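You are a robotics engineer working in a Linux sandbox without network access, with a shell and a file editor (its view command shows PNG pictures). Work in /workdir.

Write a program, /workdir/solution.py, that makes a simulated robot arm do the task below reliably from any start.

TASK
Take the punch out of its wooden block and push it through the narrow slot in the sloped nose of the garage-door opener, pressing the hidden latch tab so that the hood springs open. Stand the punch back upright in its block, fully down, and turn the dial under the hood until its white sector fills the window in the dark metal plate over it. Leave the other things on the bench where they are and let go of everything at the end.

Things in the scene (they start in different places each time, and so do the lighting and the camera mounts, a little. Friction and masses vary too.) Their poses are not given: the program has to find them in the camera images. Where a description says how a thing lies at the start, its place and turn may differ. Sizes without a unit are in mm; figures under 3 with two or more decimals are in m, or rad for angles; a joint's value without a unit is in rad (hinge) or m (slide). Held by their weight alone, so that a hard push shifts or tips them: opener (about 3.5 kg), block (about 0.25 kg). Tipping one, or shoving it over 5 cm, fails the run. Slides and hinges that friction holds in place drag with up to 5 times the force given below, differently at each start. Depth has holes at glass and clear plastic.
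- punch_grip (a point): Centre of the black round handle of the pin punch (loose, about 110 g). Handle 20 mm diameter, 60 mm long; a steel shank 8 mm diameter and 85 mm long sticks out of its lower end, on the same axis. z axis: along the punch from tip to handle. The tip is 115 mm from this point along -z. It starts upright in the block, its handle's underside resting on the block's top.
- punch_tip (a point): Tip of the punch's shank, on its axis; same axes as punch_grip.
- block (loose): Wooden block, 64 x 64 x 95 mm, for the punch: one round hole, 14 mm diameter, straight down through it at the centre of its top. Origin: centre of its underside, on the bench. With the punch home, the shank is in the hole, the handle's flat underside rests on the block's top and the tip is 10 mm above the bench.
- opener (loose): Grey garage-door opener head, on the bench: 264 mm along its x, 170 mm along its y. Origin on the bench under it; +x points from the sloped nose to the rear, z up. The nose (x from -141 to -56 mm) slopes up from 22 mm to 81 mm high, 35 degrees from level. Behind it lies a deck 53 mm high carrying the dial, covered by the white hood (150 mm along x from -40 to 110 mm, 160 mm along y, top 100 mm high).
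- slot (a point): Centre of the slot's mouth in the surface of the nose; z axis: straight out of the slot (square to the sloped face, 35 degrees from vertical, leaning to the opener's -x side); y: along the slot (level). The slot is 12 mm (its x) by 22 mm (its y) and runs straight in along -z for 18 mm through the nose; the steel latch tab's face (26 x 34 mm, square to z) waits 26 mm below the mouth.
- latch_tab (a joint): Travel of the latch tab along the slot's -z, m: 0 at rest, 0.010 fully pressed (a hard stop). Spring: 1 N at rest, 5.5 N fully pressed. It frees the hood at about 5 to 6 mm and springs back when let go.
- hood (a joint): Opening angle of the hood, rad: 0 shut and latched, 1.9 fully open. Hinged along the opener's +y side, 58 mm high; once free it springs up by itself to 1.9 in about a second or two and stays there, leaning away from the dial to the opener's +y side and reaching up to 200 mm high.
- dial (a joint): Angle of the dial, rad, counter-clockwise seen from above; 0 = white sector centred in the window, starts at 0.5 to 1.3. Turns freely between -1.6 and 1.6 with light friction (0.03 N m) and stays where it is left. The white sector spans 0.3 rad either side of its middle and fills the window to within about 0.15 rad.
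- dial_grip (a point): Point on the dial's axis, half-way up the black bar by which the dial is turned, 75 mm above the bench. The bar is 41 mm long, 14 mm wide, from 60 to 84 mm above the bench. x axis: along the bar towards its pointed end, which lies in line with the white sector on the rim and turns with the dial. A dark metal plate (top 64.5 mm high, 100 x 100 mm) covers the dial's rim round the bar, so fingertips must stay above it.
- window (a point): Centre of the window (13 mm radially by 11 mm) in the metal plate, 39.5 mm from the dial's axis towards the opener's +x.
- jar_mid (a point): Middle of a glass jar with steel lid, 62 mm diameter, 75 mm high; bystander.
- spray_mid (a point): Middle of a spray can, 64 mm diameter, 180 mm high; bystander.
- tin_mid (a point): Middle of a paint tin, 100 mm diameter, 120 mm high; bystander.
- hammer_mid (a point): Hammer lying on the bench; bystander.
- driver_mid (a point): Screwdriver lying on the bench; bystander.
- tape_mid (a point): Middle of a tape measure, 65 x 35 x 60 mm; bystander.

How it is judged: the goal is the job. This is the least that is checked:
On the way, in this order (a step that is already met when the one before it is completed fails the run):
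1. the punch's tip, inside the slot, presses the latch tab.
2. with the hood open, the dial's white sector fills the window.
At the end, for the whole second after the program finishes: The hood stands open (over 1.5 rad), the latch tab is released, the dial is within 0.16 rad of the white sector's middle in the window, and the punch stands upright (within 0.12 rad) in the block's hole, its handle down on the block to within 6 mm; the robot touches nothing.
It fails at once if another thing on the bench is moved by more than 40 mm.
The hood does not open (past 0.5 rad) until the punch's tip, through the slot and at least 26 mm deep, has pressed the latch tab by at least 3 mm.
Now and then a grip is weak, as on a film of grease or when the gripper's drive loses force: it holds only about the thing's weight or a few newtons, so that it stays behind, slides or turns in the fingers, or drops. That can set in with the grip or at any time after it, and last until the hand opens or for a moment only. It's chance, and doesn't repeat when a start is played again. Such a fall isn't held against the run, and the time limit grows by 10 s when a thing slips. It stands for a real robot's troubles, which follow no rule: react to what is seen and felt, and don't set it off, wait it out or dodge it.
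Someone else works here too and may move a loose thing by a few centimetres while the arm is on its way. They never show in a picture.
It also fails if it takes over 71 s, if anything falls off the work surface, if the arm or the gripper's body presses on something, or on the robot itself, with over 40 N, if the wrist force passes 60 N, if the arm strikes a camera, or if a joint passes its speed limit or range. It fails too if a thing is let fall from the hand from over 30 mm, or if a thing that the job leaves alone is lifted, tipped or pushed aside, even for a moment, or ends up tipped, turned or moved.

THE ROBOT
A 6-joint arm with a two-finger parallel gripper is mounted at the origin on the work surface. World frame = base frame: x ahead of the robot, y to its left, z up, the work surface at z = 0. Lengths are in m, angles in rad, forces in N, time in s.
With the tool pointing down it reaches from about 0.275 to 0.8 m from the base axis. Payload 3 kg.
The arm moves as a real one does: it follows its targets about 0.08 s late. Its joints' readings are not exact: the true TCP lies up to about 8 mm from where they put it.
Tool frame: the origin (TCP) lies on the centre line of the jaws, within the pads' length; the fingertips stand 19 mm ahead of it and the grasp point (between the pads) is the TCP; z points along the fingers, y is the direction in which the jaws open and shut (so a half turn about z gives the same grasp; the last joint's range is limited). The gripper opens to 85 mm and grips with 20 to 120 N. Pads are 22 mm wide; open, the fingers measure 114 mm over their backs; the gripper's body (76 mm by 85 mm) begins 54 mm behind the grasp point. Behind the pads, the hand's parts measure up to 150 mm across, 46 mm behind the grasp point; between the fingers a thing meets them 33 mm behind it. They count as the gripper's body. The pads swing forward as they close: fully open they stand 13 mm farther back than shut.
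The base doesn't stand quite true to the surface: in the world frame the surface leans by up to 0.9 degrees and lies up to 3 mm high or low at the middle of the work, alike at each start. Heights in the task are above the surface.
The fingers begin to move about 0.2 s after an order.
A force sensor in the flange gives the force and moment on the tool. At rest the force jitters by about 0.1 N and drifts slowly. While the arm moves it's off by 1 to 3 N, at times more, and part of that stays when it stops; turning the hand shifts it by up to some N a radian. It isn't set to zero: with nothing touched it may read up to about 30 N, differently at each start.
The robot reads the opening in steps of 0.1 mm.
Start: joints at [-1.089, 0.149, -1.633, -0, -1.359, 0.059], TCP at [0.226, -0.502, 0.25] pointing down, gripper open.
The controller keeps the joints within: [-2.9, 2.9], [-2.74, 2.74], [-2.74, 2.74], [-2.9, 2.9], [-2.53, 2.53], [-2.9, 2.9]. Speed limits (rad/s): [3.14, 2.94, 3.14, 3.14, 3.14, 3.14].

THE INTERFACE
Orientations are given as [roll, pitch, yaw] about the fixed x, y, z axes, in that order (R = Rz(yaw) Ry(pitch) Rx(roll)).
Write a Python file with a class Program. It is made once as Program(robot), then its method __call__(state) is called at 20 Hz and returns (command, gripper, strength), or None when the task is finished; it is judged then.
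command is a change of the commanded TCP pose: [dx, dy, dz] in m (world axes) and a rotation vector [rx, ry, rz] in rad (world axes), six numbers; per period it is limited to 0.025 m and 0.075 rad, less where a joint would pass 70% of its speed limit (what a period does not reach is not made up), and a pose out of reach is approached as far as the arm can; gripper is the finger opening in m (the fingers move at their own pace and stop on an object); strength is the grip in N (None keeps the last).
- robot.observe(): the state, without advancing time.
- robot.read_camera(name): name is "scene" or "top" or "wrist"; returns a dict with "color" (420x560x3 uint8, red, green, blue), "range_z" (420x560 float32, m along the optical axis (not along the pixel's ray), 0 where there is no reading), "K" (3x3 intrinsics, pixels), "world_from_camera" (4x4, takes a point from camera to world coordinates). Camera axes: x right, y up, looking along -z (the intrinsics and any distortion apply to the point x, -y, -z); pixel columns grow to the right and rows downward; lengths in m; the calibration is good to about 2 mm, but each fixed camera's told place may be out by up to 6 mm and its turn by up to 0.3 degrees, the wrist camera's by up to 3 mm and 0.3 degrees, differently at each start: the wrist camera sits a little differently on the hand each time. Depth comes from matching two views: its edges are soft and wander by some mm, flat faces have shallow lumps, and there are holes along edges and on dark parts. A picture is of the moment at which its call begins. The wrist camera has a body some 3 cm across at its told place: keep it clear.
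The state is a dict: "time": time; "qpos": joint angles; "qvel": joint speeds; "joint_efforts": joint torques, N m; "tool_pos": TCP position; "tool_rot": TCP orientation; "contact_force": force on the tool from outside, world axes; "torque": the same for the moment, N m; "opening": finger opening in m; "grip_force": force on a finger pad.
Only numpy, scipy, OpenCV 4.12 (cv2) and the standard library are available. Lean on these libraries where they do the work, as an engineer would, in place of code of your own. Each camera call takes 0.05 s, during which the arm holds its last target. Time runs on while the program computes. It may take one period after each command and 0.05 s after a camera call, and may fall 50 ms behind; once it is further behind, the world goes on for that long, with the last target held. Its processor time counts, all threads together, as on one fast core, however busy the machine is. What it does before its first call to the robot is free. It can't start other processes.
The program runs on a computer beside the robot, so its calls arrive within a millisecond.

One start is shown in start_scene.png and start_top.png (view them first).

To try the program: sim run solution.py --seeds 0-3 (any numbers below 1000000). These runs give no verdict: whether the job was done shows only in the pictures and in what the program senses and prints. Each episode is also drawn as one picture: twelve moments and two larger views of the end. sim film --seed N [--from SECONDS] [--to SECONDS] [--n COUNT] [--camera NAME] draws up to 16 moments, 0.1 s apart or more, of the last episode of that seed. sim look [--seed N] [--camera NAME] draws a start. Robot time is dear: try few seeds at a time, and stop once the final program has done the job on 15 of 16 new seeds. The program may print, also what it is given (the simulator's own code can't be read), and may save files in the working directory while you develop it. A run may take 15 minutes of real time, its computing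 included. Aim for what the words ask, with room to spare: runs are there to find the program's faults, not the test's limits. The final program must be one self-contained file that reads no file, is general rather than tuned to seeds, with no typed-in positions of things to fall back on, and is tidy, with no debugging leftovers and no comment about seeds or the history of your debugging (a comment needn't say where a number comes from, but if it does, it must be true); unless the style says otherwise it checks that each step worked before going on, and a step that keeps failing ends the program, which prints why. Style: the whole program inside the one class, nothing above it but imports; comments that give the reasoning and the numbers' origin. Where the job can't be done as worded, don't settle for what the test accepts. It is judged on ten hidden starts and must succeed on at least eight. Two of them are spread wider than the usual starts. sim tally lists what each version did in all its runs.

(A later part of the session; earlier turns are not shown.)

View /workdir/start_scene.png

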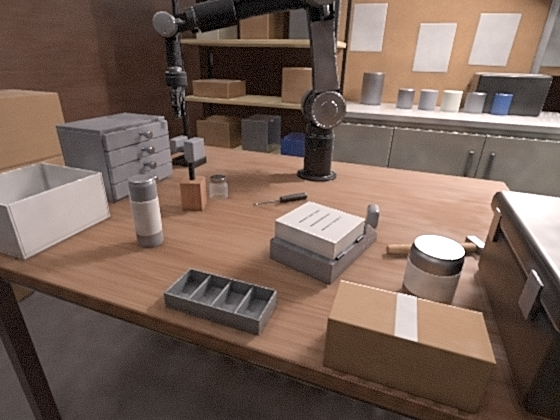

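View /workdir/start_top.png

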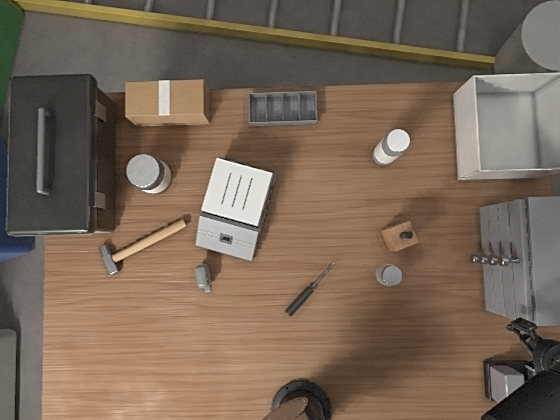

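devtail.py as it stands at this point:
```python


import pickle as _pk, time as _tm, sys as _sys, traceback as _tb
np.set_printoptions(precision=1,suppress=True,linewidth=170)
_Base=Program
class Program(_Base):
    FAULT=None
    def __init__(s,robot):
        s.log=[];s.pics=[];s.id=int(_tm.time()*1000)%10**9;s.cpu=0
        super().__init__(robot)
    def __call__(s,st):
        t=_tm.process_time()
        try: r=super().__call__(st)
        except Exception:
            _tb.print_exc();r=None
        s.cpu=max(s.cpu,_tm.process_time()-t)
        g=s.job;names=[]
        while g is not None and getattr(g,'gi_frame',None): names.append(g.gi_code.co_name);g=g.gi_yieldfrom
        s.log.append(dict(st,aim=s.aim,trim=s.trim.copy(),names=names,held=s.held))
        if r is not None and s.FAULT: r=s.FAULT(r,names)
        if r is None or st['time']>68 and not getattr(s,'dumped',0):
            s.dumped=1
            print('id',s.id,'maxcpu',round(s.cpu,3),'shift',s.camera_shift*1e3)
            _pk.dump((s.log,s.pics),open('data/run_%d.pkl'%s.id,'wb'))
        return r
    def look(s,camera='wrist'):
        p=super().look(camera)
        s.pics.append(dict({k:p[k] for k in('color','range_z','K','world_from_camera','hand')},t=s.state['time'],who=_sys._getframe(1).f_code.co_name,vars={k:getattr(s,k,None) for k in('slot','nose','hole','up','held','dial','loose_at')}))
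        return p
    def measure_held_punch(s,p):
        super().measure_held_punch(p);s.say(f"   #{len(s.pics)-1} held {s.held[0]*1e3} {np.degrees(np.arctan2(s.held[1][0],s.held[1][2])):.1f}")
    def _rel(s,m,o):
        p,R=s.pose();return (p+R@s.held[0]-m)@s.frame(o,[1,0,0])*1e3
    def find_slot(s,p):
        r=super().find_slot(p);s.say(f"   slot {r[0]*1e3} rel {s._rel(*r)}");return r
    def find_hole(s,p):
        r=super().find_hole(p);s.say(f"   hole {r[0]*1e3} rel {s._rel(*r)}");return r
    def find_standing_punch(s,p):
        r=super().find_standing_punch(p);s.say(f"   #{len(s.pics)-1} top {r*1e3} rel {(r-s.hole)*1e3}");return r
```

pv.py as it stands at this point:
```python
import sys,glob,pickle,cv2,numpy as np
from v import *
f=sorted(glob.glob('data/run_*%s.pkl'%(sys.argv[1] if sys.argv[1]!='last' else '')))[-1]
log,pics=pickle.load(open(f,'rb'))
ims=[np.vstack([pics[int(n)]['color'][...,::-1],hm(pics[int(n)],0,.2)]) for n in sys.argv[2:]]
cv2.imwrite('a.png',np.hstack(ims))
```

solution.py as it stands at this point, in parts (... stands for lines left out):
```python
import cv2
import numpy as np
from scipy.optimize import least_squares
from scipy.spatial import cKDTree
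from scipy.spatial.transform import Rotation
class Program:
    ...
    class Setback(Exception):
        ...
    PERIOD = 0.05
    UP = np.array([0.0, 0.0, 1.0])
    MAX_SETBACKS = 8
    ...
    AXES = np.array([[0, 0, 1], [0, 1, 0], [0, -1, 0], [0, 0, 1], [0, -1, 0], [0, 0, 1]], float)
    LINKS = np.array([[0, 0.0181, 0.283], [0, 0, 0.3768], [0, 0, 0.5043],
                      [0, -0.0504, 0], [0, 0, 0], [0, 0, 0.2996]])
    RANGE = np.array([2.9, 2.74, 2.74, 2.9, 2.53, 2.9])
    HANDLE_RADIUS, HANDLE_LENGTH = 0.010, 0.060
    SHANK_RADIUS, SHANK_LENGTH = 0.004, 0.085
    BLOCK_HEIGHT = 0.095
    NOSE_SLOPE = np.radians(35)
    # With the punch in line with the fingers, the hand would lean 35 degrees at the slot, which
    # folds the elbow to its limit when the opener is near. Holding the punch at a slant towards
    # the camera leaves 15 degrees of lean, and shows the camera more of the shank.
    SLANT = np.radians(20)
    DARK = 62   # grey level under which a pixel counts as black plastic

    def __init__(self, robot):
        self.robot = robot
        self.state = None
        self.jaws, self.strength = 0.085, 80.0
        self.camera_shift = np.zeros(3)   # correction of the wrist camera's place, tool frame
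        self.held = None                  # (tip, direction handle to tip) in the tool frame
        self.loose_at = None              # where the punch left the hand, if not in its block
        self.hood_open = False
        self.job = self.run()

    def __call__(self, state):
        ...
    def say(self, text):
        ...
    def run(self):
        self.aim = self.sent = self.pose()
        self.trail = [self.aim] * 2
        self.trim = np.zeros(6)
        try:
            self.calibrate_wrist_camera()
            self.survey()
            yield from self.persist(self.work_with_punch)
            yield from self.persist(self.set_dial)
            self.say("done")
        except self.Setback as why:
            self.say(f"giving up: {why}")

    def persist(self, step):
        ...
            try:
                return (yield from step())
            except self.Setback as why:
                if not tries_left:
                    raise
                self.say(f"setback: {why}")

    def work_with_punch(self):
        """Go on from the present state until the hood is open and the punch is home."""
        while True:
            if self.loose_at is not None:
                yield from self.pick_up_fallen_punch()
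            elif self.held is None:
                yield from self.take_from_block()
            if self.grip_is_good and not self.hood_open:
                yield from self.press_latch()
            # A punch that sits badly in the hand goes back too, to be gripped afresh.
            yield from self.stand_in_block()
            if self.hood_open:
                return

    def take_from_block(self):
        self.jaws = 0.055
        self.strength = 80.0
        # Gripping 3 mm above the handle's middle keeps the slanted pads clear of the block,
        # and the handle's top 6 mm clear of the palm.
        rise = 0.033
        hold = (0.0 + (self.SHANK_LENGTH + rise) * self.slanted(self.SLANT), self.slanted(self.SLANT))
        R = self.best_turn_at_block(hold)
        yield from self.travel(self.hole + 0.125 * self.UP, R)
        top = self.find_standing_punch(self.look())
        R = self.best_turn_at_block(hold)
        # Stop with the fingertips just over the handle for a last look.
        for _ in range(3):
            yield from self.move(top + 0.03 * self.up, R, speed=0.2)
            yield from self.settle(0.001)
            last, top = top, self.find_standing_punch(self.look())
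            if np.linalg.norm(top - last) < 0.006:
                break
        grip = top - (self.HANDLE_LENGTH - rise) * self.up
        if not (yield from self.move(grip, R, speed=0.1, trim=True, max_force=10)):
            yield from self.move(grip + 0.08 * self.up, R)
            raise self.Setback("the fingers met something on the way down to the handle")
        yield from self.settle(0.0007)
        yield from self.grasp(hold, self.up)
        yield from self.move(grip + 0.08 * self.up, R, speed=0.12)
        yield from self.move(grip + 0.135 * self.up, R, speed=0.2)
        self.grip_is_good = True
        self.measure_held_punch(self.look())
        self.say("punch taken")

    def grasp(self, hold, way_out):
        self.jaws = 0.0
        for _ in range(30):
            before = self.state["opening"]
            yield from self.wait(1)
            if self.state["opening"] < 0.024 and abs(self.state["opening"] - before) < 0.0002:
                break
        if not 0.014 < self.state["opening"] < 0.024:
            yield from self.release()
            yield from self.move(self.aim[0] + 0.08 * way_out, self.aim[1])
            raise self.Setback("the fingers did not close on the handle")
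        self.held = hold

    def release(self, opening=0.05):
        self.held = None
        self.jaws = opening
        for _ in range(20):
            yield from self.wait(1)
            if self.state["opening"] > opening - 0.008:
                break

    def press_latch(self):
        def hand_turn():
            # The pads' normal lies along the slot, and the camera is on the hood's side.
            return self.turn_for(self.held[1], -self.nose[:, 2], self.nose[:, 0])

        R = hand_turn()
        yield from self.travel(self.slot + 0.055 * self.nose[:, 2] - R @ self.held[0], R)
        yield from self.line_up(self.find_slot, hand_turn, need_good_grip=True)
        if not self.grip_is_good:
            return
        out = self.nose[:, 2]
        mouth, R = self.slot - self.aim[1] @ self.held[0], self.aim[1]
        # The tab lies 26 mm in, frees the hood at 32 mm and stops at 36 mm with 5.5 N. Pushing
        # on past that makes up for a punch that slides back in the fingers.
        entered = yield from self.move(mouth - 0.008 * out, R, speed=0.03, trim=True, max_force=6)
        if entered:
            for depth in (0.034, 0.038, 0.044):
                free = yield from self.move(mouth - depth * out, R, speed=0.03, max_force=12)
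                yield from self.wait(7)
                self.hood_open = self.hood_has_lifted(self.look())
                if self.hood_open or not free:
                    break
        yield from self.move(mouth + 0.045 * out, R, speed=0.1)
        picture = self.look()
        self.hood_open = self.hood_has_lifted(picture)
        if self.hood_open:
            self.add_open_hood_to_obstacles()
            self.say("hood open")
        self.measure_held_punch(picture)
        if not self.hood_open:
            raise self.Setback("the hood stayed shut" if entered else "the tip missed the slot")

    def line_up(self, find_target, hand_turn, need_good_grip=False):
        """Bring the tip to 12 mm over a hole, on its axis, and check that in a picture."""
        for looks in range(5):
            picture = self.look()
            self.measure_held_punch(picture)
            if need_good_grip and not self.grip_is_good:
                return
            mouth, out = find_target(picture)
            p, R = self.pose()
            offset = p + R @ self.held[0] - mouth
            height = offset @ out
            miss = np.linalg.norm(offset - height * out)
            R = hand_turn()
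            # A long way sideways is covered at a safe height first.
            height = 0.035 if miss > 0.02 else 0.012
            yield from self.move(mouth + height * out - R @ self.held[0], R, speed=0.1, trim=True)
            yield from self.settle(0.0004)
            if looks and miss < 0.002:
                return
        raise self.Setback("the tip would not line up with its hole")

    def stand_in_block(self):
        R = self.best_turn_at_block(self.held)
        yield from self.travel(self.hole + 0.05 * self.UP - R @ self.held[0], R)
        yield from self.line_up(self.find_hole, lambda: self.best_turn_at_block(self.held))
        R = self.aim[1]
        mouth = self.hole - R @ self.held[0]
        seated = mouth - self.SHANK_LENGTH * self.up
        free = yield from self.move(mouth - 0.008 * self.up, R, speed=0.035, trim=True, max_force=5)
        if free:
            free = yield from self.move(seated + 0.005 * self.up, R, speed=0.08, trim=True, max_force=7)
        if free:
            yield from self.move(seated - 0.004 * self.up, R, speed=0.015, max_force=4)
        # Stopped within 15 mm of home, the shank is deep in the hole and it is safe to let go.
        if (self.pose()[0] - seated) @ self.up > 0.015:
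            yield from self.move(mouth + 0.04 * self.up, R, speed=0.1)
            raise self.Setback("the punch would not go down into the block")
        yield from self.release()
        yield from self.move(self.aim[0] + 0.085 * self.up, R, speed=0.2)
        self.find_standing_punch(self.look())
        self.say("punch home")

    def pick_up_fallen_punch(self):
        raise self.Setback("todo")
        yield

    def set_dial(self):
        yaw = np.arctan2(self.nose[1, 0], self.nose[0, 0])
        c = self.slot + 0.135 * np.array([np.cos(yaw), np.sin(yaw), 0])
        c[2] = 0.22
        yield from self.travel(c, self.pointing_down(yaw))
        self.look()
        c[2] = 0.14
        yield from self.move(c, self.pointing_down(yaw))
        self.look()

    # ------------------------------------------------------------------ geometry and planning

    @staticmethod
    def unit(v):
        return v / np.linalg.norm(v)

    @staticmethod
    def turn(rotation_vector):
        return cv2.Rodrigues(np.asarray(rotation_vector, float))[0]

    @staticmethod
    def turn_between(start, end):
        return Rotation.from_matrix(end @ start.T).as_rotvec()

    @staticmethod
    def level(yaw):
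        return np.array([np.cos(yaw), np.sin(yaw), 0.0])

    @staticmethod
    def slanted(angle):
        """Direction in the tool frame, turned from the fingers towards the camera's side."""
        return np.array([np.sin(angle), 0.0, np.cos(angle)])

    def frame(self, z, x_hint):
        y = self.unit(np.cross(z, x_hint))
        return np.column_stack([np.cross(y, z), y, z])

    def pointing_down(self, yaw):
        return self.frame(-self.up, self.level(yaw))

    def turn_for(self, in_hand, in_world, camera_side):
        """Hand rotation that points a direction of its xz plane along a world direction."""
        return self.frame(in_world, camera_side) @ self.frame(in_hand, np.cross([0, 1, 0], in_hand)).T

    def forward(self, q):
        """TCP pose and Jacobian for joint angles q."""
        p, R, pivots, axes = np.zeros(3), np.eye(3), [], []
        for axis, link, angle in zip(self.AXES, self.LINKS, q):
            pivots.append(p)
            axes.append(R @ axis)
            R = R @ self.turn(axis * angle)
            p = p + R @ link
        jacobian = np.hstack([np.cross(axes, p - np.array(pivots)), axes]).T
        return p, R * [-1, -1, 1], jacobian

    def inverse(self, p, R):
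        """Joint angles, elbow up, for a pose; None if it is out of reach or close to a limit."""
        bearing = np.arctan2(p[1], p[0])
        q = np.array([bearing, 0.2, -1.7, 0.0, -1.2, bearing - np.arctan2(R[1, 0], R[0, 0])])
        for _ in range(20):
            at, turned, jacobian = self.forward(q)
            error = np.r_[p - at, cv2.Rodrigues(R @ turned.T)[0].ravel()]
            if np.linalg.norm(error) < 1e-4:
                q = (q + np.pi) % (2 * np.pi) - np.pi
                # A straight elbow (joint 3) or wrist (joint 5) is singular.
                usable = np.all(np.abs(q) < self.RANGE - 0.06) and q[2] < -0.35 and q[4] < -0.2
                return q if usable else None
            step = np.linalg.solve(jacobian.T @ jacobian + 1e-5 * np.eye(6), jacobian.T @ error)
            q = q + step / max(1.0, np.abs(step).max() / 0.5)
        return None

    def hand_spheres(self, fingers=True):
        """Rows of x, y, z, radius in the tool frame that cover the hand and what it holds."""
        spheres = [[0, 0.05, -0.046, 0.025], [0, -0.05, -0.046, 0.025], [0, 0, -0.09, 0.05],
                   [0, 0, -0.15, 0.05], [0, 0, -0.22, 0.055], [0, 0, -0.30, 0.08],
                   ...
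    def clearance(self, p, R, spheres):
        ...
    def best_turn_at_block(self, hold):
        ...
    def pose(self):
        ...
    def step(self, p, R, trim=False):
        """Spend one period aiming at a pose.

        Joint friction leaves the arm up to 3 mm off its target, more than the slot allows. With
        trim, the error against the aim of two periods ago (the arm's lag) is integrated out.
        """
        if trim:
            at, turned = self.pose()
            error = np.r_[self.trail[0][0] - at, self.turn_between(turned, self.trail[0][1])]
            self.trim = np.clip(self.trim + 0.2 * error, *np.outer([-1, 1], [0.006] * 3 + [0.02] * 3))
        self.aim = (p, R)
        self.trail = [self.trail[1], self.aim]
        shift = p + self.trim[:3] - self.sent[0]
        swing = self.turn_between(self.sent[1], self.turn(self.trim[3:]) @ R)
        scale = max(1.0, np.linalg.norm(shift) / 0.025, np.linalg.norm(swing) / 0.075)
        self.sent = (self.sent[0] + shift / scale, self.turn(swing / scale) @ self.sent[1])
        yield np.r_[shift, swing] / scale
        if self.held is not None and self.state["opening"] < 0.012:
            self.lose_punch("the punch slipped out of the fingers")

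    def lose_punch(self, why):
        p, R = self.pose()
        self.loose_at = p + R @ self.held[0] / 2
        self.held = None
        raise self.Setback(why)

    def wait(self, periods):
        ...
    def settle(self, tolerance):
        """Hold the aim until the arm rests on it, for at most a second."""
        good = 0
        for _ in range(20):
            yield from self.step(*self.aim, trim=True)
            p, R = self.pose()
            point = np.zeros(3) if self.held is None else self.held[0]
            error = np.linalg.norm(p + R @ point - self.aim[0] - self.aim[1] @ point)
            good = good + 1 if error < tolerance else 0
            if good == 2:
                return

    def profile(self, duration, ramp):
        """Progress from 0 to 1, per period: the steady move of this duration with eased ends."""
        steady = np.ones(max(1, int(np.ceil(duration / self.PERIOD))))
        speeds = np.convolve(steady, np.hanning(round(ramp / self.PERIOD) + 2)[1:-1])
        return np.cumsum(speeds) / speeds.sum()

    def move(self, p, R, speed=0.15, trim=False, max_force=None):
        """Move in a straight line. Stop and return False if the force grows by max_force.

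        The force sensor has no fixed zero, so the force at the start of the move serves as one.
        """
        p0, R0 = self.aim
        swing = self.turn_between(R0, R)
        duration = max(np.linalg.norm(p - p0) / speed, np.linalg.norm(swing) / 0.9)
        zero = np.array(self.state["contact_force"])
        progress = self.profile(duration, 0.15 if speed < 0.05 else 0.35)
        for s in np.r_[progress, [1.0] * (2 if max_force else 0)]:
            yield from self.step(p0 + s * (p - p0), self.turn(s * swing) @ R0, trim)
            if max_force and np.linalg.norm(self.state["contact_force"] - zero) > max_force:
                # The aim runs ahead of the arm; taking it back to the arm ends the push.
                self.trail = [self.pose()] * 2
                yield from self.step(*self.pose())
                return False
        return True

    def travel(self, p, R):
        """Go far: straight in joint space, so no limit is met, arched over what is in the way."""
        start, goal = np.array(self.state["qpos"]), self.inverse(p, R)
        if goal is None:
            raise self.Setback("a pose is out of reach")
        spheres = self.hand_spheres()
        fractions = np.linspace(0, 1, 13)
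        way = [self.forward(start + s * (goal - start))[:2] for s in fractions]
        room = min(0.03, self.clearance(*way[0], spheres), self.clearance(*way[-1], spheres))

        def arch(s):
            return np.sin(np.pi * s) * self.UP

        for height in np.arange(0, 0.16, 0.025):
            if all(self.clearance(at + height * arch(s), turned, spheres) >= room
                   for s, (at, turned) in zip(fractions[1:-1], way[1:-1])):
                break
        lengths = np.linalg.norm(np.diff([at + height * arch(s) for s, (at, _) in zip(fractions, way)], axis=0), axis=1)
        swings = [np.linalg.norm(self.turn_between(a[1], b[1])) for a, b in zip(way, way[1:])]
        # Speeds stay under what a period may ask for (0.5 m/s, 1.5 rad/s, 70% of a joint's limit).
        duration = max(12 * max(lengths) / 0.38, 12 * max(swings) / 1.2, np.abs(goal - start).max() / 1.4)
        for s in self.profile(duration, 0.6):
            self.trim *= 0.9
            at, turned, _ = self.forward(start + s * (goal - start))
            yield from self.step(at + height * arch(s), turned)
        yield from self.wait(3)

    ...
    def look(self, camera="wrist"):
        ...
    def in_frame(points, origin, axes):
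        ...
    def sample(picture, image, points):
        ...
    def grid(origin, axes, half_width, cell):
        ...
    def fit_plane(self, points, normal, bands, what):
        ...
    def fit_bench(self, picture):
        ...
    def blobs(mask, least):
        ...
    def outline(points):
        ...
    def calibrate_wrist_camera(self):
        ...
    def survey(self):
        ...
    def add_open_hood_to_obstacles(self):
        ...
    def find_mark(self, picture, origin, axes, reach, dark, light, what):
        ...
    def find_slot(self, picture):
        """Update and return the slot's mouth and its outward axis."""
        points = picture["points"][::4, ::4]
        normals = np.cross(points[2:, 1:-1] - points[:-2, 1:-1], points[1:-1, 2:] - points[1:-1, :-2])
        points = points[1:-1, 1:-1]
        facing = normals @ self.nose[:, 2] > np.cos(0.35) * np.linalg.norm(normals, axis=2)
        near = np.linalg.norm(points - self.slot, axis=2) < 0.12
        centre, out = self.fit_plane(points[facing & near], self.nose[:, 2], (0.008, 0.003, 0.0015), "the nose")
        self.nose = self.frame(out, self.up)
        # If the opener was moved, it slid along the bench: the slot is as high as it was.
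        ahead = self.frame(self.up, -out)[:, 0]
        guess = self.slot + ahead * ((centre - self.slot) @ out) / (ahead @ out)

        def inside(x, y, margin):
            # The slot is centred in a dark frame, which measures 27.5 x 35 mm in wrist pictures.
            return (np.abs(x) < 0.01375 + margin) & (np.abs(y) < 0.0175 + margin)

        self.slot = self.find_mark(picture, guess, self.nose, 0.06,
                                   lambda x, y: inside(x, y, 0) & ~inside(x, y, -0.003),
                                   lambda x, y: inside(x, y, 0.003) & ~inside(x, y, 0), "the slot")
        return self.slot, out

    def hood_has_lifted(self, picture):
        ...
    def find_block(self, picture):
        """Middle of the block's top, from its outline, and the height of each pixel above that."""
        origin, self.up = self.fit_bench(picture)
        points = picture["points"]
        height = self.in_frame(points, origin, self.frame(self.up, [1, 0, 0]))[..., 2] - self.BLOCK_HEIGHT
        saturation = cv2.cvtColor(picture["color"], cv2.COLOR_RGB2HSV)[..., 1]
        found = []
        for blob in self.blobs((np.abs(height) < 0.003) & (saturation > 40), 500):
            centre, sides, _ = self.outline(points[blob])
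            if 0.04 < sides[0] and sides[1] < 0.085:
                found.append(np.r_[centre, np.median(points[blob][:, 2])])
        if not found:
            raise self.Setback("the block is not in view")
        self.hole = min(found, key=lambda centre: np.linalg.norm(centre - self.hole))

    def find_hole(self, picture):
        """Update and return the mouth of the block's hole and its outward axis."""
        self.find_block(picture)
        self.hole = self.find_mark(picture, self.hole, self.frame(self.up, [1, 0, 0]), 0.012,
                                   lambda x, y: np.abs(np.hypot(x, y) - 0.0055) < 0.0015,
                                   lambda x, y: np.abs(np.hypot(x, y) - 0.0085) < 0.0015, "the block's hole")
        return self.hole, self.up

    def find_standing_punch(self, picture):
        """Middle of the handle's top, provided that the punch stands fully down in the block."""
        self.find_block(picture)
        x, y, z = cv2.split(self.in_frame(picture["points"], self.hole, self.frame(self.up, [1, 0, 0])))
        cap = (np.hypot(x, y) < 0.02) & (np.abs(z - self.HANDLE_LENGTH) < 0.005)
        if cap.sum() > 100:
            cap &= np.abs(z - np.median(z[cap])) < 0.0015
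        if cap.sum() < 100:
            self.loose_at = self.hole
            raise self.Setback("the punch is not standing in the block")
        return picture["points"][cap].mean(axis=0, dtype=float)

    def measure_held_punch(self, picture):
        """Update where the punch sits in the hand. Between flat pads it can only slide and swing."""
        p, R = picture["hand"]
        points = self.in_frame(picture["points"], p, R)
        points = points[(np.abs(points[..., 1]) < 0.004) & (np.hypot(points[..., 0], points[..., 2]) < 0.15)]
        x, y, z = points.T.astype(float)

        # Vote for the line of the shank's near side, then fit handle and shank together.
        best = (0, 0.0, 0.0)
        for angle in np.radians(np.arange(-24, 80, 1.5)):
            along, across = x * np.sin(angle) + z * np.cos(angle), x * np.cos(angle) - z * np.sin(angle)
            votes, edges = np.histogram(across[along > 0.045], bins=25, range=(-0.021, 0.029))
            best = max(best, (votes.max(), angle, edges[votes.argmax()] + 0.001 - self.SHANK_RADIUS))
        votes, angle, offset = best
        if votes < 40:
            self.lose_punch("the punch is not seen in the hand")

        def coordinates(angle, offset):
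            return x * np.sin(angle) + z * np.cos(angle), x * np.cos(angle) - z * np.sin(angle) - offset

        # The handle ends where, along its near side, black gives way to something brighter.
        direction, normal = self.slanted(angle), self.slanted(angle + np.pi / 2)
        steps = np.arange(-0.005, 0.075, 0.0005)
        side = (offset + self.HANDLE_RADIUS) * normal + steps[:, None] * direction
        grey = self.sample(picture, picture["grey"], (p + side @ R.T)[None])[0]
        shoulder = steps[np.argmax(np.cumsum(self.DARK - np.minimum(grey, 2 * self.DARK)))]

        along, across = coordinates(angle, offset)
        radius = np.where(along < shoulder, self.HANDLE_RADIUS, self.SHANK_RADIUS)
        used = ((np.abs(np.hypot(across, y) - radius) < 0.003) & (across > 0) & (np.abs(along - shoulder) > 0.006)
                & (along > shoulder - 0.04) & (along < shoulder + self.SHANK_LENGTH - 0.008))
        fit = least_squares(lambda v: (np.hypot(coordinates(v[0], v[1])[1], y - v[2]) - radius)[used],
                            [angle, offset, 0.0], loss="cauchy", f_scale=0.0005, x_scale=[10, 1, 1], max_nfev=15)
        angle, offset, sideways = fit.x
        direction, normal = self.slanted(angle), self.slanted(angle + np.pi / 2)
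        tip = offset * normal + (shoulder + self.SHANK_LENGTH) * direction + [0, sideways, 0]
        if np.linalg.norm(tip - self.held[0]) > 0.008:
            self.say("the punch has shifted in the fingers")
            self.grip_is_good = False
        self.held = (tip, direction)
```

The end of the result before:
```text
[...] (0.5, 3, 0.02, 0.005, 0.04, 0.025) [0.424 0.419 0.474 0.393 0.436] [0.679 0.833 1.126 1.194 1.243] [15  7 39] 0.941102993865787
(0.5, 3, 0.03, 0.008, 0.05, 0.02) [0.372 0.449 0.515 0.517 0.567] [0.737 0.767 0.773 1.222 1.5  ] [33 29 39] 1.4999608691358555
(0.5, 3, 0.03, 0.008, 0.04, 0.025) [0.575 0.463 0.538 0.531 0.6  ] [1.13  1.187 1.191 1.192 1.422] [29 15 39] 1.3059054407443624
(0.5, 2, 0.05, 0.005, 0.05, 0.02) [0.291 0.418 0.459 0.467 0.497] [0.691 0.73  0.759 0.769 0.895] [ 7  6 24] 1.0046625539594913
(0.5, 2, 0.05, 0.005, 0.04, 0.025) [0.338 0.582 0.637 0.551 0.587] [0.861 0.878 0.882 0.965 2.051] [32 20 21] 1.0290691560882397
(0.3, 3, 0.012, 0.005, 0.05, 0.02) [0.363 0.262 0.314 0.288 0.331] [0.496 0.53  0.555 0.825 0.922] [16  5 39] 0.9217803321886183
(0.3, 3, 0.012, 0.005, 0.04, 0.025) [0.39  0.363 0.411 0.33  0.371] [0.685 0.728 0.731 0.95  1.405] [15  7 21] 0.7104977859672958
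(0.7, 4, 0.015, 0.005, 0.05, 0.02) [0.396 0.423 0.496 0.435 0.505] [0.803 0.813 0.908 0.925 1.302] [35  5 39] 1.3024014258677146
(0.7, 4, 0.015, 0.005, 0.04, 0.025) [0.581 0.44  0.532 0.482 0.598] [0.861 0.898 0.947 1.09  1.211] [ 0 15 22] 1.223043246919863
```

```bash
cd /workdir; cat > ed.py <<'E'
import re
def rep(s,name,new):
    m=re.search(r'(    @staticmethod\n)?    def %s\(.*?(?=\n    (def |@staticmethod|# -----)|\Z)'%name,s,re.S)
    assert m,name
    return s[:m.start()]+new.strip('\n')+'\n'+s[m.end():]
def sub(s,a,b):
    assert s.count(a)==1,(a,s.count(a));return s.replace(a,b)
E
cat > e1.py <<'E'
from ed import *
s=open('solution.py').read()
s=sub(s,"    DARK = 62   # grey level under which a pixel counts as black plastic\n","    PLATE_HEIGHT, BAR_HEIGHT = 0.0645, 0.084\n")
s=sub(s,"        self.trim = np.zeros(6)\n","")
s=sub(s,"        self.loose_at = None ","        self.grip_is_good = False         # the punch sits as it was gripped, fit for the slot\n        self.loose_at = None ")
s=rep(s,'work_with_punch','''
    def work_with_punch(self):
        """Go on from the present state until the hood is open and the punch is home."""
        while True:
            if self.loose_at is not None:
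                yield from self.pick_up_fallen_punch()
            if self.held is None:
                top = yield from self.inspect_block()
                if self.hood_open:
                    self.say("punch home")
                    return
                yield from self.take_from_block(top)
            if self.grip_is_good and not self.hood_open:
                yield from self.press_latch()
            yield from self.stand_in_block()
            if not self.hood_open:
                raise self.Setback("the punch sat badly in the hand and went back for a fresh grip")

    def usual_hold(self):
        # Gripping 3 mm above the handle's middle keeps the slanted pads 11 mm clear of the block.
        direction = self.slanted(self.SLANT)
        return (self.SHANK_LENGTH + self.HANDLE_LENGTH / 2 + 0.003) * direction, direction

    def inspect_block(self):
        """Check that the punch stands in the block; return the middle of its handle's top."""
        self.jaws = 0.055
        if np.linalg.norm((self.aim[0] - self.hole)[:2]) > 0.04 or self.aim[0][2] < self.hole[2] + 0.1:
            yield from self.travel(self.hole + 0.13 * self.UP, self.best_turn_at_block(self.usual_hold()))
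        return self.find_standing_punch(self.look())
''')
s=rep(s,'take_from_block','''
    def take_from_block(self, top):
        hold = self.usual_hold()
        # Stop with the fingertips just over the handle for a last look, again if it has moved.
        for _ in range(3):
            R = self.best_turn_at_block(hold)
            yield from self.move(top + 0.03 * self.up, R)
            yield from self.settle(0.0015)
            last, top = top, self.find_standing_punch(self.look())
            if np.linalg.norm(top - last) < 0.006:
                break
        grip = top - (self.HANDLE_LENGTH + self.SHANK_LENGTH) * self.up - R @ hold[0]
        yield from self.close_on_handle(grip, R, hold)
        yield from self.move(grip + 0.088 * self.up, R, speed=0.07, precise=True)
        yield from self.move(grip + 0.135 * self.up, R)
        self.grip_is_good = True
        self.measure_held_punch(self.look())
        self.say("punch taken")
''')
s=rep(s,'grasp','''
    def close_on_handle(self, p, R, hold):
        start = self.aim
        if (yield from self.move(p, R, speed=0.06, precise=True, max_force=10)):
            yield from self.settle(0.0008)
            if (yield from self.grasp(2 * self.HANDLE_RADIUS, 80.0)):
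                self.held = hold
                return
            yield from self.release()
        yield from self.move(*start)
        raise self.Setback("the fingers did not get a firm hold of the handle")

    def grasp(self, width, strength):
        """Close the fingers; return whether they press firmly on something about this wide."""
        self.jaws, self.strength = 0.0, strength
        for _ in range(30):
            before = self.state["opening"]
            yield from self.wait(1)
            if self.state["opening"] < width + 0.005 and abs(self.state["opening"] - before) < 0.0002:
                break
        yield from self.wait(1)
        return abs(self.state["opening"] - width) < 0.005 and self.state["grip_force"] > strength / 2
''')
s=rep(s,'press_latch','''
    def press_latch(self):
        def hand_turn():
            # The pads' normal lies along the slot, and the camera is on the hood's side.
            return self.turn_for(self.held[1], -self.nose[:, 2], self.nose[:, 0])

        R = hand_turn()
        yield from self.travel(self.slot + 0.055 * self.nose[:, 2] - R @ self.held[0], R)
        yield from self.line_up(self.find_slot, hand_turn, need_good_grip=True)
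        if not self.grip_is_good:
            return
        out, R = self.nose[:, 2], self.aim[1]
        mouth = self.slot - R @ self.held[0]
        # The tab lies 26 mm in, frees the hood by 32 mm and stops at 36 mm with 5.5 N. The deeper
        # pushes make up for a punch that slides back in the fingers.
        for depth in (0.0335, 0.036, 0.040, 0.045):
            free = yield from self.move(mouth - depth * out, R, speed=0.02, precise=True, max_force=9)
            entered = (mouth - self.pose()[0]) @ out > 0.02
            if not entered:
                break
            yield from self.wait(7)
            self.hood_open = self.hood_has_lifted(self.look())
            if self.hood_open or not free:
                break
        yield from self.move(mouth + 0.003 * out, R, speed=0.04, precise=True)
        yield from self.move(mouth + 0.05 * out, R)
        picture = self.look()
        self.hood_open = self.hood_has_lifted(picture)
        if self.hood_open:
            self.add_open_hood_to_obstacles()
            self.say("hood open")
        self.measure_held_punch(picture)
        if not self.hood_open:
            raise self.Setback("the hood stayed shut" if entered else "the tip missed the slot")
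''')
s=rep(s,'line_up','''
    def line_up(self, find_target, hand_turn, need_good_grip=False):
        """Bring the tip to 20 mm over a hole, on its axis, and check that in a fresh picture."""
        for looks in range(4):
            picture = self.look()
            self.measure_held_punch(picture)
            if need_good_grip and not self.grip_is_good:
                return
            mouth, out = find_target(picture)
            p, R = picture["hand"]
            miss = np.linalg.norm(np.cross(p + R @ self.held[0] - mouth, out))
            if looks and miss < 0.0015:
                return
            R = hand_turn()
            over = mouth - R @ self.held[0]
            if miss > 0.015:
                yield from self.move(over + 0.045 * out, R, speed=0.1)
            yield from self.move(over + 0.02 * out, R, speed=0.05, precise=True)
            yield from self.settle(0.0006)
            # At a slant outside about 5 to 45 degrees, a hole this near the tip is hidden by the
            # handle or lies beyond the picture's edge, so the first look has to do.
            if not 0.09 < self.held[1][0] < 0.7:
                return
        raise self.Setback("the tip would not line up with its hole")
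''')
s=rep(s,'stand_in_block','''
    def stand_in_block(self):
        R = self.best_turn_at_block(self.held)
        p = self.hole + 0.05 * self.UP - R @ self.held[0]
        # The camera sees best what lies 30 to 70 mm to its side of the fingers: if the punch is
        # held at an odd slant, step aside for the first look.
        ahead = (self.hole - p) @ R[:, 0]
        aside = self.frame(self.UP, R[:, 0])[:, 0]
        p = p + aside * (ahead - np.clip(ahead, 0.03, 0.07)) / max(aside @ R[:, 0], 0.7)
        yield from self.travel(p, R)
        yield from self.line_up(self.find_hole, lambda: self.best_turn_at_block(self.held))
        R = self.aim[1]
        mouth = self.hole - R @ self.held[0]
        seated = mouth - self.SHANK_LENGTH * self.up
        # Slow where the tip may meet the rim, and again where the handle meets the block.
        for goal, speed, limit in ((mouth - 0.006 * self.up, 0.022, 5), (seated + 0.006 * self.up, 0.06, 7),
                                   (seated - 0.003 * self.up, 0.012, 3.5)):
            if not (yield from self.move(goal, R, speed, precise=True, max_force=limit)):
                break
        # Stopped within 15 mm of home, the shank is deep in the hole and it is safe to let go.
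        if (self.pose()[0] - seated) @ self.up > 0.015:
            yield from self.move(mouth + 0.04 * self.up, R, speed=0.07, precise=True)
            raise self.Setback("the punch would not go down into the block")
        yield from self.release()
        yield from self.move(self.aim[0] + 0.1 * self.up, R)
''')
s=rep(s,'pick_up_fallen_punch','''
    def pick_up_fallen_punch(self):
        """Find the punch wherever it came to rest, and lift it by its handle."""
        self.jaws = 0.04
        yield from self.move(self.aim[0] + 0.04 * self.UP, self.aim[1])
        bearing = np.arctan2(self.loose_at[1], self.loose_at[0])
        R = self.pointing_down(bearing)
        # From 0.3 m up, one picture covers about 0.25 by 0.55 m of the bench.
        for ahead, aside in ((0, 0), (-0.17, 0), (0.15, 0), (-0.05, 0.3), (-0.05, -0.3)):
            p = np.r_[self.loose_at[:2], 0.3] + R @ [ahead, aside, 0]
            if self.inverse(p, R) is not None:
                yield from self.travel(p, R)
                picture = self.look()
                found = self.find_fallen_punch(picture)
                if found:
                    break
        else:
            self.loose_at = None   # it may have dropped back into the block
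            raise self.Setback("the fallen punch is not in view")
        # It may still be rolling: close in only when two looks in a row agree.
        for _ in range(4):
            self.loose_at = found[0]
            p, R, hold = self.plan_pick_up(picture, *found)
            yield from self.travel(p - 0.05 * R[:, 2] + 0.03 * self.UP, R)
            picture = self.look()
            found = self.find_fallen_punch(picture)
            if not found:
                raise self.Setback("the fallen punch has gone from view")
            if np.linalg.norm(found[0] - self.loose_at) < 0.006:
                break
        p, R, hold = self.plan_pick_up(picture, *found)
        yield from self.move(p + 0.025 * self.UP, R, speed=0.1, max_force=10)
        yield from self.close_on_handle(p, R, hold)
        self.loose_at, self.grip_is_good = None, False
        # A punch that points steeply down may be stuck in the slot: draw it out lengthwise.
        if found[1][2] < -0.5:
            yield from self.move(p - 0.04 * found[1], R, speed=0.05)
        yield from self.move(self.aim[0] + 0.1 * self.UP, R)
        self.measure_held_punch(self.look())
        self.say("punch picked up")

    def plan_pick_up(self, picture, centre, direction):
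        """The grasp pose with most room, and how the punch will then sit in the hand."""
        points = picture["points"][::4, ::4].reshape(-1, 3)
        origin, up = self.fit_bench(picture)
        along = np.clip((points - centre) @ direction, -0.03, 0.115)
        others = ((np.linalg.norm(points - centre - along[:, None] * direction, axis=1) > 0.018)
                  & ((points - origin) @ up > 0.008) & (np.linalg.norm(points - picture["hand"][0], axis=1) > 0.06))
        nearby = cKDTree(points[others])
        fingers, body = self.hand_spheres(), self.hand_spheres(fingers=False)
        best, best_score = None, -np.inf
        # Slants near 40 degrees keep the hand off the bench both here and at the block. Skewing
        # by 0.25 rad bridges the gap in the last joint's range; closing turns the punch into line.
        for skew in (0, -0.25, 0.25):
            for slant in np.radians([40, 50, 30, 60, 70, 20]):
                pointing = self.turn(skew * up) @ direction
                R = self.turn_for(self.slanted(slant), pointing, up)
                if R[2, 2] > -0.6:
                    continue
                # The pad's leading corner (19 mm ahead, 11 mm aside) goes 6 mm past the handle's
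                # axis, which leaves 4 mm to whatever the handle lies on.
                corner = np.array([-0.011, 0, 0.019])
                grip = corner + 0.006 * self.slanted(slant + np.pi / 2)
                p = centre + 0.002 * pointing - R @ grip
                distances = nearby.query(p + fingers[:, :3] @ R.T, distance_upper_bound=0.15)[0]
                room = min(np.min(distances - fingers[:, 3]), self.clearance(p, R, body))
                score = min(room, 0.015) - 0.01 * abs(slant - np.radians(40)) - 0.03 * abs(skew)
                if room > -0.005 and score > best_score and self.inverse(p, R) is not None:
                    tip = grip + (self.HANDLE_LENGTH / 2 + self.SHANK_LENGTH - 0.002) * self.slanted(slant)
                    best, best_score = (p, R, (tip, self.slanted(slant))), score
        if best is None:
            raise self.Setback("there is no room to grip the fallen punch")
        return best
''')
s=rep(s,'set_dial','''
    def set_dial(self):
        self.jaws = 0.04
        ahead = self.frame(self.up, self.nose[:, 0])[:, 0]
        # The dial is under the hood, whose middle lies 135 mm behind the slot.
        yield from self.travel(self.slot + 0.135 * ahead + 0.16 * self.UP, self.frame(-self.up, ahead))
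        for _ in range(4):
            picture = self.look()
            centre, zero, angle, white = self.find_dial(picture)
            if abs(angle) < 0.07 and white:
                self.check_hood_stands_open(picture, centre, zero)
                self.say(f"dial set, {angle:+.2f} rad from the middle")
                return
            # Fingertips, 19 mm ahead of the TCP, stay 7 mm above the plate and hold 12 mm of bar.
            grip, over = centre + 0.026 * self.up, centre + 0.06 * self.up
            R = self.pointing_down(zero + angle)
            yield from self.move(over, R)
            yield from self.settle(0.0015)
            again = self.find_dial(self.look())[0]
            if np.linalg.norm(again - centre) < 0.004:
                grip = grip + again - centre
                if (yield from self.move(grip, R, speed=0.05, precise=True, max_force=8)):
                    yield from self.settle(0.0008)
                    # The dial drags with 0.15 N m at most; a light grip lets the pads slide a
                    # little rather than shove the opener if the hand is off the dial's axis.
                    if (yield from self.grasp(0.014, 30.0)):
                        R = self.pointing_down(zero)
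                        yield from self.move(grip, R, precise=True, max_force=20, turn_speed=0.6)
                        yield from self.wait(2)
                    yield from self.release(0.04)
            yield from self.move(self.aim[0] + 0.09 * self.up, self.aim[1])
        raise self.Setback("the white sector does not fill the window")
''')
s=rep(s,'step','''
    def step(self, p, R, precise=False):
        """Spend one period aiming at a pose.

        Friction leaves a slow joint stuck up to 4 mrad off its target, more than the slot allows.
        The arm's servo integrates such errors, but slowly, and a second integrator would hunt. So
        a precise step overstates each joint's error instead: strongly while the joint is all but
        still and friction damps it, mildly while it runs, where the arm's lag would make it ring.
        """
        goal = (p, R)
        if precise:
            jacobian = self.forward(self.state["qpos"])[2]

            def in_joints(start, end):
                return np.linalg.solve(jacobian, np.r_[end[0] - start[0], self.turn_between(start[1], end[1])])

            # Where the arm should be now, 0.08 to 0.09 s behind its aim.
            error = 0.8 * in_joints(self.pose(), self.last_aim) + 0.2 * in_joints(self.pose(), self.aim)
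            gain = np.interp(np.abs(in_joints(self.aim, goal)) / self.PERIOD, [0, 0.016], [2.3, 0.4])
            nudge = jacobian @ np.clip(gain * error, -0.005, 0.005)
            goal = (p + nudge[:3], self.turn(nudge[3:]) @ R)
        self.last_aim, self.aim = self.aim, (p, R)
        shift, swing = goal[0] - self.sent[0], self.turn_between(self.sent[1], goal[1])
        scale = max(1.0, np.linalg.norm(shift) / 0.025, np.linalg.norm(swing) / 0.075)
        self.sent = (self.sent[0] + shift / scale, self.turn(swing / scale) @ self.sent[1])
        yield np.r_[shift, swing] / scale
        if self.held is not None and self.state["opening"] < 0.012:
            at, turned = self.pose()
            place = at + turned @ self.held[0] / 2
            # Over the block it has most likely stayed behind in the hole, which gets checked first.
            self.loose_at = place if np.linalg.norm((place - self.hole)[:2]) > 0.012 else None
            self.held = None
            raise self.Setback("the punch slipped out of the fingers")
''')
s=rep(s,'lose_punch','XXX').replace('XXX\n\n','')
s=sub(s,"""        self.aim = self.sent = self.pose()
        self.trail = [self.aim] * 2
""","        self.last_aim = self.aim = self.sent = self.pose()\n")
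s=sub(s,"*self.aim, trim=True","*self.aim, precise=True")
s=sub(s,"speed=0.15, trim=False, max_force=None","speed=0.15, precise=False, max_force=None, turn_speed=1.0")
s=sub(s,"np.linalg.norm(swing) / 0.9","np.linalg.norm(swing) / turn_speed")
s=sub(s,"@ R0, trim)","@ R0, precise)")
s=sub(s,"                self.trail = [self.pose()] * 2\n","                self.aim = self.pose()\n")
s=sub(s,"yield from self.step(*self.pose())","yield from self.wait(1)")
s=sub(s,"            self.trim *= 0.9\n","")
s=rep(s,'find_mark','''
    def find_opening(self, picture, origin, axes, reach, recess, dark, what):
        """Middle of an opening in a plane, within reach of origin.

        recess and dark give the signed distance, for offsets x and y in the plane, from the
        outline of the opening and of the dark patch that marks it. The dark edge is the sharper
        cue, and depth carries on where glare washes that out. Pixels hidden by the punch or the
        fingers are left out. A coarse search is followed by a fine one.
        """
        height = np.nan_to_num(self.in_frame(picture["points"], origin, axes)[..., 2])
        seen = 1 - cv2.dilate((height > 0.004).astype(np.float32), np.ones((5, 5)))
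        cues = ((np.log(picture["grey"] + 10), dark), (0.4 * np.clip(height / 0.003, -1, 0), recess))
        for cell, reach in ((0.001, reach), (0.0002, 0.002)):
            plane = self.grid(origin, axes, reach + 0.022, cell)
            weight = self.sample(picture, seen, plane)
            x, y, _ = cv2.split(self.grid(np.zeros(3), np.eye(3), 0.022, cell))
            score = 0
            for image, outline in cues:
                values, distance = self.sample(picture, image, plane) * weight, outline(x, y)
                for side in (-1, 1):
                    band = (np.abs(distance - side * 0.0015) < 0.0015).astype(np.float32)
                    shown = cv2.matchTemplate(weight, band, cv2.TM_CCORR)
                    mean = cv2.matchTemplate(values, band, cv2.TM_CCORR) / np.maximum(shown, 1)
                    score = score + side * np.where(shown > 0.35 * band.sum(), mean, np.nan)
            score = np.nan_to_num(score)
            row, column = np.unravel_index(score.argmax(), score.shape)
            origin = plane[row + len(x) // 2, column + len(x) // 2]
        if score.max() < 0.2:
            raise self.Setback(f"{what} is not in view")
        return origin
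''')
a=s.index("\n        def inside(x, y, margin)");b=s.index("        return self.slot, out")
s=s[:a]+'''        # The slot is centred in a dark frame, which measures 27.5 x 35 mm in wrist pictures.
        self.slot = self.find_opening(picture, guess, self.nose, 0.06,
                                      lambda x, y: np.maximum(np.abs(x) - 0.006, np.abs(y) - 0.011),
                                      lambda x, y: np.maximum(np.abs(x) - 0.01375, np.abs(y) - 0.0175), "the slot")
'''+s[b:]
s=rep(s,'find_hole','''
    def find_hole(self, picture):
        """Update and return the mouth of the block's hole and its outward axis."""
        def rim(x, y):
            return np.hypot(x, y) - 0.007

        self.find_block(picture)
        axes = self.frame(self.up, [1, 0, 0])
        self.hole = self.find_opening(picture, self.hole, axes, 0.015, rim, rim, "the block's hole")
        return self.hole, self.up
''')
s=sub(s,'''"""Middle of the block's top, from its outline, and the height of each pixel above that."""''','''"""Update the middle of the block's top from its outline."""''')
s=sub(s,'''        return picture["points"][cap].mean(axis=0, dtype=float)
''','''        points = picture["points"][cap]
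        return np.r_[self.outline(points)[0], np.median(points[:, 2])]
''')
s=rep(s,'measure_held_punch','''
    def measure_held_punch(self, picture):
        """Update where the punch sits in the hand. Between flat pads it can only slide and swing."""
        p, R = picture["hand"]
        points = self.in_frame(picture["points"], p, R)
        x, y, z = cv2.split(points)
        # A slice midway between the pads, from the palm to the furthest the tip can be.
        x, y, z = points[(np.abs(y) < 0.004) & (z > -0.028) & (np.hypot(x, z) < 0.17)].T.astype(float)

        def coordinates(angle, offset):
            return x * np.sin(angle) + z * np.cos(angle), x * np.cos(angle) - z * np.sin(angle) - offset

        # Vote for the line of the handle's near side, then fit handle and shank together.
        best = (0, 0.0, 0.0)
        for angle in np.radians(np.arange(-30, 85, 1.5)):
            along, across = coordinates(angle, self.HANDLE_RADIUS)
            votes, edges = np.histogram(across[along < 0.06], bins=60, range=(-0.03, 0.03))
            votes = votes[1:] + votes[:-1]
            best = max(best, (votes.max(), angle, edges[votes.argmax() + 1]))
        votes, angle, offset = best
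        if votes < 100:
            self.grip_is_good = False
            raise self.Setback("the punch cannot be made out in the hand")
        sideways = 0.0
        for tolerance in (0.004, 0.002):
            along, across = coordinates(angle, offset)
            # The handle ends where, along its near side, black gives way to something brighter.
            steps = np.median(along[(np.abs(across - self.HANDLE_RADIUS) < 0.002) & (along < 0.06)])
            steps = steps + np.arange(0, 0.06, 0.0005)
            side = (offset + self.HANDLE_RADIUS) * self.slanted(angle + np.pi / 2) + np.outer(steps, self.slanted(angle))
            grey = self.sample(picture, picture["grey"], (p + side @ R.T)[None])[0]
            shoulder = steps[np.argmax(np.cumsum(np.clip(np.median(grey[:20]) + 25 - grey, -25, 12)))]

            radius = np.where(along < shoulder, self.HANDLE_RADIUS, self.SHANK_RADIUS)
            used = ((np.abs(np.hypot(across, y - sideways) - radius) < tolerance) & (across > 0)
                    & (np.abs(along - shoulder) > 0.006)
                    & (along > shoulder - self.HANDLE_LENGTH + 0.006) & (along < shoulder + self.SHANK_LENGTH - 0.008))
            angle, offset, sideways = least_squares(
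                lambda v: (np.hypot(coordinates(v[0], v[1])[1], y - v[2]) - radius)[used], [angle, offset, sideways],
                loss="cauchy", f_scale=0.0005, x_scale=[10, 1, 1], max_nfev=8).x
        direction = self.slanted(angle)
        tip = offset * self.slanted(angle + np.pi / 2) + (shoulder + self.SHANK_LENGTH) * direction + [0, sideways, 0]
        if self.grip_is_good and np.linalg.norm(tip - self.usual_hold()[0]) > 0.01:
            self.say("the punch has shifted in the fingers")
            self.grip_is_good = False
        self.held = (tip, direction)

    def find_fallen_punch(self, picture):
        """Middle of the handle and direction to the tip, or None: a black cylinder with a shank."""
        points, grey = picture["points"], picture["grey"]
        origin, up = self.fit_bench(picture)
        height = self.in_frame(points, origin, self.frame(up, [1, 0, 0]))[..., 2]
        x, y, z = cv2.split(self.in_frame(points, *picture["hand"]))
        beyond_hand = z > 0.024
        black = grey < 0.5 * np.median(grey[np.abs(height) < 0.004])
        # Closing bridges the highlight along the handle and the holes in its depth.
        black = cv2.morphologyEx((black & beyond_hand & (height > 0.006)).astype(np.uint8), cv2.MORPH_CLOSE, np.ones((7, 7)))
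        cloud = points[::2, ::2][beyond_hand[::2, ::2]]
        best, best_score = None, 0
        for blob in self.blobs((black > 0) & beyond_hand, 150):
            skin = points[blob][::max(1, len(blob[0]) // 600)].astype(float)
            middle = np.median(skin, axis=0)
            axes = self.frame(np.linalg.eigh(np.cov(skin.T))[1][:, 2], up)

            def line(v):
                return middle + axes[:, :2] @ v[:2], self.unit(axes @ [v[2], v[3], 1])

            def off_surface(v):
                on_axis, direction = line(v)
                return np.linalg.norm(np.cross(skin - on_axis, direction), axis=1) - self.HANDLE_RADIUS

            fit = least_squares(off_surface, [-0.008, 0, 0, 0], loss="cauchy", f_scale=0.001,
                                x_scale=[1, 1, 30, 30], max_nfev=12)
            on_axis, direction = line(fit.x)
            fitting = np.abs(fit.fun) < 0.002
            if fitting.mean() < 0.5:
                continue
            ends = np.percentile((skin[fitting] - on_axis) @ direction, [1, 99])
            if not 0.045 < np.ptp(ends) < 0.068:   # a screwdriver's handle is longer
                continue
            centre = on_axis + ends.mean() * direction
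            along = (cloud - centre)[np.linalg.norm(np.cross(cloud - centre, direction), axis=1) < 0.006] @ direction
            for sign in (-1, 1):
                # How much of the shank's first 60 mm has points on it, in 5 mm pieces.
                score = np.count_nonzero(np.histogram(sign * along, bins=12, range=(0.035, 0.095))[0])
                if score >= 6 and score > best_score:
                    best, best_score = (centre, sign * direction), score
        return best

    def find_dial(self, picture):
        """The dial's axis at the plate's top, the window's bearing, the dial's angle from that,
        and whether the window shows white."""
        origin, self.up = self.fit_bench(picture)
        points = picture["points"]
        height = self.in_frame(points, origin, self.frame(self.up, [1, 0, 0]))[..., 2]
        plates = [(points[blob], *self.outline(points[blob]))
                  for blob in self.blobs(np.abs(height - self.PLATE_HEIGHT) < 0.004, 3000)]
        plates = [plate for plate in plates if 0.06 < plate[2][0] and 0.09 < plate[2][1] < 0.115]
        if not plates:
            raise self.Setback("the dial's plate is not in view")
        face, middle, _, angle = plates[0]
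        # The plate is square, so the nose tells which of its sides has the window.
        yaw = np.arctan2(self.nose[1, 0], self.nose[0, 0])
        zero = yaw + (angle - yaw + np.pi / 4) % (np.pi / 2) - np.pi / 4
        centre = np.r_[middle, np.median(face[:, 2])]
        axes = self.frame(self.up, self.level(zero))

        local = self.in_frame(points, centre, axes)
        x, y, z = cv2.split(local)
        bar = (np.hypot(x, y) < 0.028) & (np.abs(z - self.BAR_HEIGHT + self.PLATE_HEIGHT) < 0.003)
        if bar.sum() < 200:
            raise self.Setback("the dial's bar is not in view")
        length = np.linalg.eigh(np.cov(self.evenly_spread(local[bar][:, :2]).T))[1][:, 1]
        # The dial only turns a quarter turn either way, so the bar's pointed end is the far one.
        angle = np.arctan2(length[1], length[0]) if length[0] > 0 else np.arctan2(-length[1], -length[0])

        # The rim shows through the window some mm below the plate's top.
        window = self.grid(centre + axes @ [0.0395, 0, -0.003], axes, 0.003, 0.0005)
        plate = (np.abs(z) < 0.002) & (np.maximum(np.abs(x), np.abs(y)) < 0.045)
        white = np.percentile(self.sample(picture, picture["grey"], window), 20) > np.percentile(picture["grey"][plate], 25)
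        return centre, zero, angle, white

    @staticmethod
    def evenly_spread(points):
        """One point per 0.5 mm cell of a flat outline, so that perspective and holes do not weigh in."""
        mask = np.zeros((200, 200), np.uint8)
        cv2.fillConvexPoly(mask, cv2.convexHull(np.round(points / 0.0005 + 100).astype(np.int32)), 1)
        return np.argwhere(mask.T)

    def check_hood_stands_open(self, picture, centre, zero):
        """Past 1.5 rad, no part of the hood overhangs the deck within 60 mm of the dial's axis."""
        x, y, z = cv2.split(self.in_frame(picture["points"], centre, self.frame(self.up, self.level(zero))))
        if np.sum((np.abs(x) < 0.06) & (y > 0.045) & (y < 0.06) & (z > 0.03) & (z < 0.06)) > 200:
            raise self.Setback("the hood does not stand open")
''')
open('solution.py','w').write(s)
d=open('devtail.py').read().replace("trim=s.trim.copy()","trim=np.r_[s.sent[0]-s.aim[0],s.turn_between(s.aim[1],s.sent[1])]")
d+='''    def find_dial(s,p):
        r=super().find_dial(p);s.say(f"   #{len(s.pics)-1} dial {r[0]*1e3} zero {r[1]:.3f} ang {r[2]:.3f} {r[3]}");return r
    def find_fallen_punch(s,p):
        r=super().find_fallen_punch(p);s.say(f"   #{len(s.pics)-1} fallen {r and (r[0]*1e3,r[1]*100)}");return r
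'''
open('devtail.py','w').write(d)
E
python3 e1.py
cat > rp.py <<'E'
import sys,glob,pickle,cv2,numpy as np,time
from solution import Program
from scipy.spatial.transform import Rotation as Rot
np.set_printoptions(precision=1,suppress=True,linewidth=200)
def load(k): return pickle.load(open(sorted(glob.glob('data/run_*%s.pkl'%(k if k!='last' else '')))[-1],'rb'))
def prep(c):
    class R:
        def read_camera(s,n): return c
    P=Program(R());P.state=dict(time=c['t'],tool_pos=c['hand'][0],tool_rot=Rot.from_matrix(c['hand'][1]).as_euler('xyz'))
    for k,v in c['vars'].items(): setattr(P,k,v)
    return P,P.look()
E
python3 - <<'E'
from rp import *
log,pics=load('last')
for i in (4,5,6,20,24):
    P,p=prep(pics[i]);t=time.time();P.measure_held_punch(p);print(P.held[0]*1e3,np.degrees(np.arcsin(P.held[1][0])),time.time()-t)
    t=time.time()
    if i in(5,6,20):print(P.find_slot(p)[0]*1e3,time.time()-t)
    if i==24:print(P.find_hole(p)[0]*1e3,time.time()-t)
for i in(-2,-1):
    P,p=prep(pics[i]);r=P.find_dial(p);print(r[0]*1e3,r[1:],(r[0]-P.slot)@P.frame(P.up,P.nose[:,0])*1e3)
    g=P.grid(r[0],P.frame(P.up,P.level(r[1])),.07,.0002);im=P.sample(p,p['color'],g);g=P.grid(r[0]+.0195*P.up,P.frame(P.up,P.level(r[1]+r[2])),.07,.0002);im=np.hstack([im,P.sample(p,p['color'],g)])
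    im[350]=im[:,350]=im[:,1051]=(255,0,0);cv2.imwrite('ab'[i]+'.png',im[...,::-1])
E
```

View /workdir/a.png

```text
[ 37.6  -0.1 113.3] 19.894394404665167 0.08436870574951172
[ 37.5  -0.1 113.4] 19.792017341424142 0.05724358558654785
[534.  123.   55.9] 0.06507563591003418
[ 37.5  -0.2 113.4] 19.78377127024948 0.07375526428222656
[534.1 122.8  56.2] 0.06599116325378418
[ 37.5  -0.1 113. ] 19.87149298727732 0.06160879135131836
[538.6 120.3  56.2] 0.07500314712524414
[ 37.5  -0.3 113.1] 19.811564358908036 0.06310033798217773
[ 562.1 -160.4  102.4] 0.07963275909423828
[664.7  82.8  70.8] (np.float64(-0.29235197077286557), np.float64(1.1903241989836426), np.False_) [131.8  -2.1  13.5]
[665.   82.8  71.1] (np.float64(-0.3087285472640898), np.float64(1.2180830302684058), np.False_) [132.1  -2.1  13.8]
```

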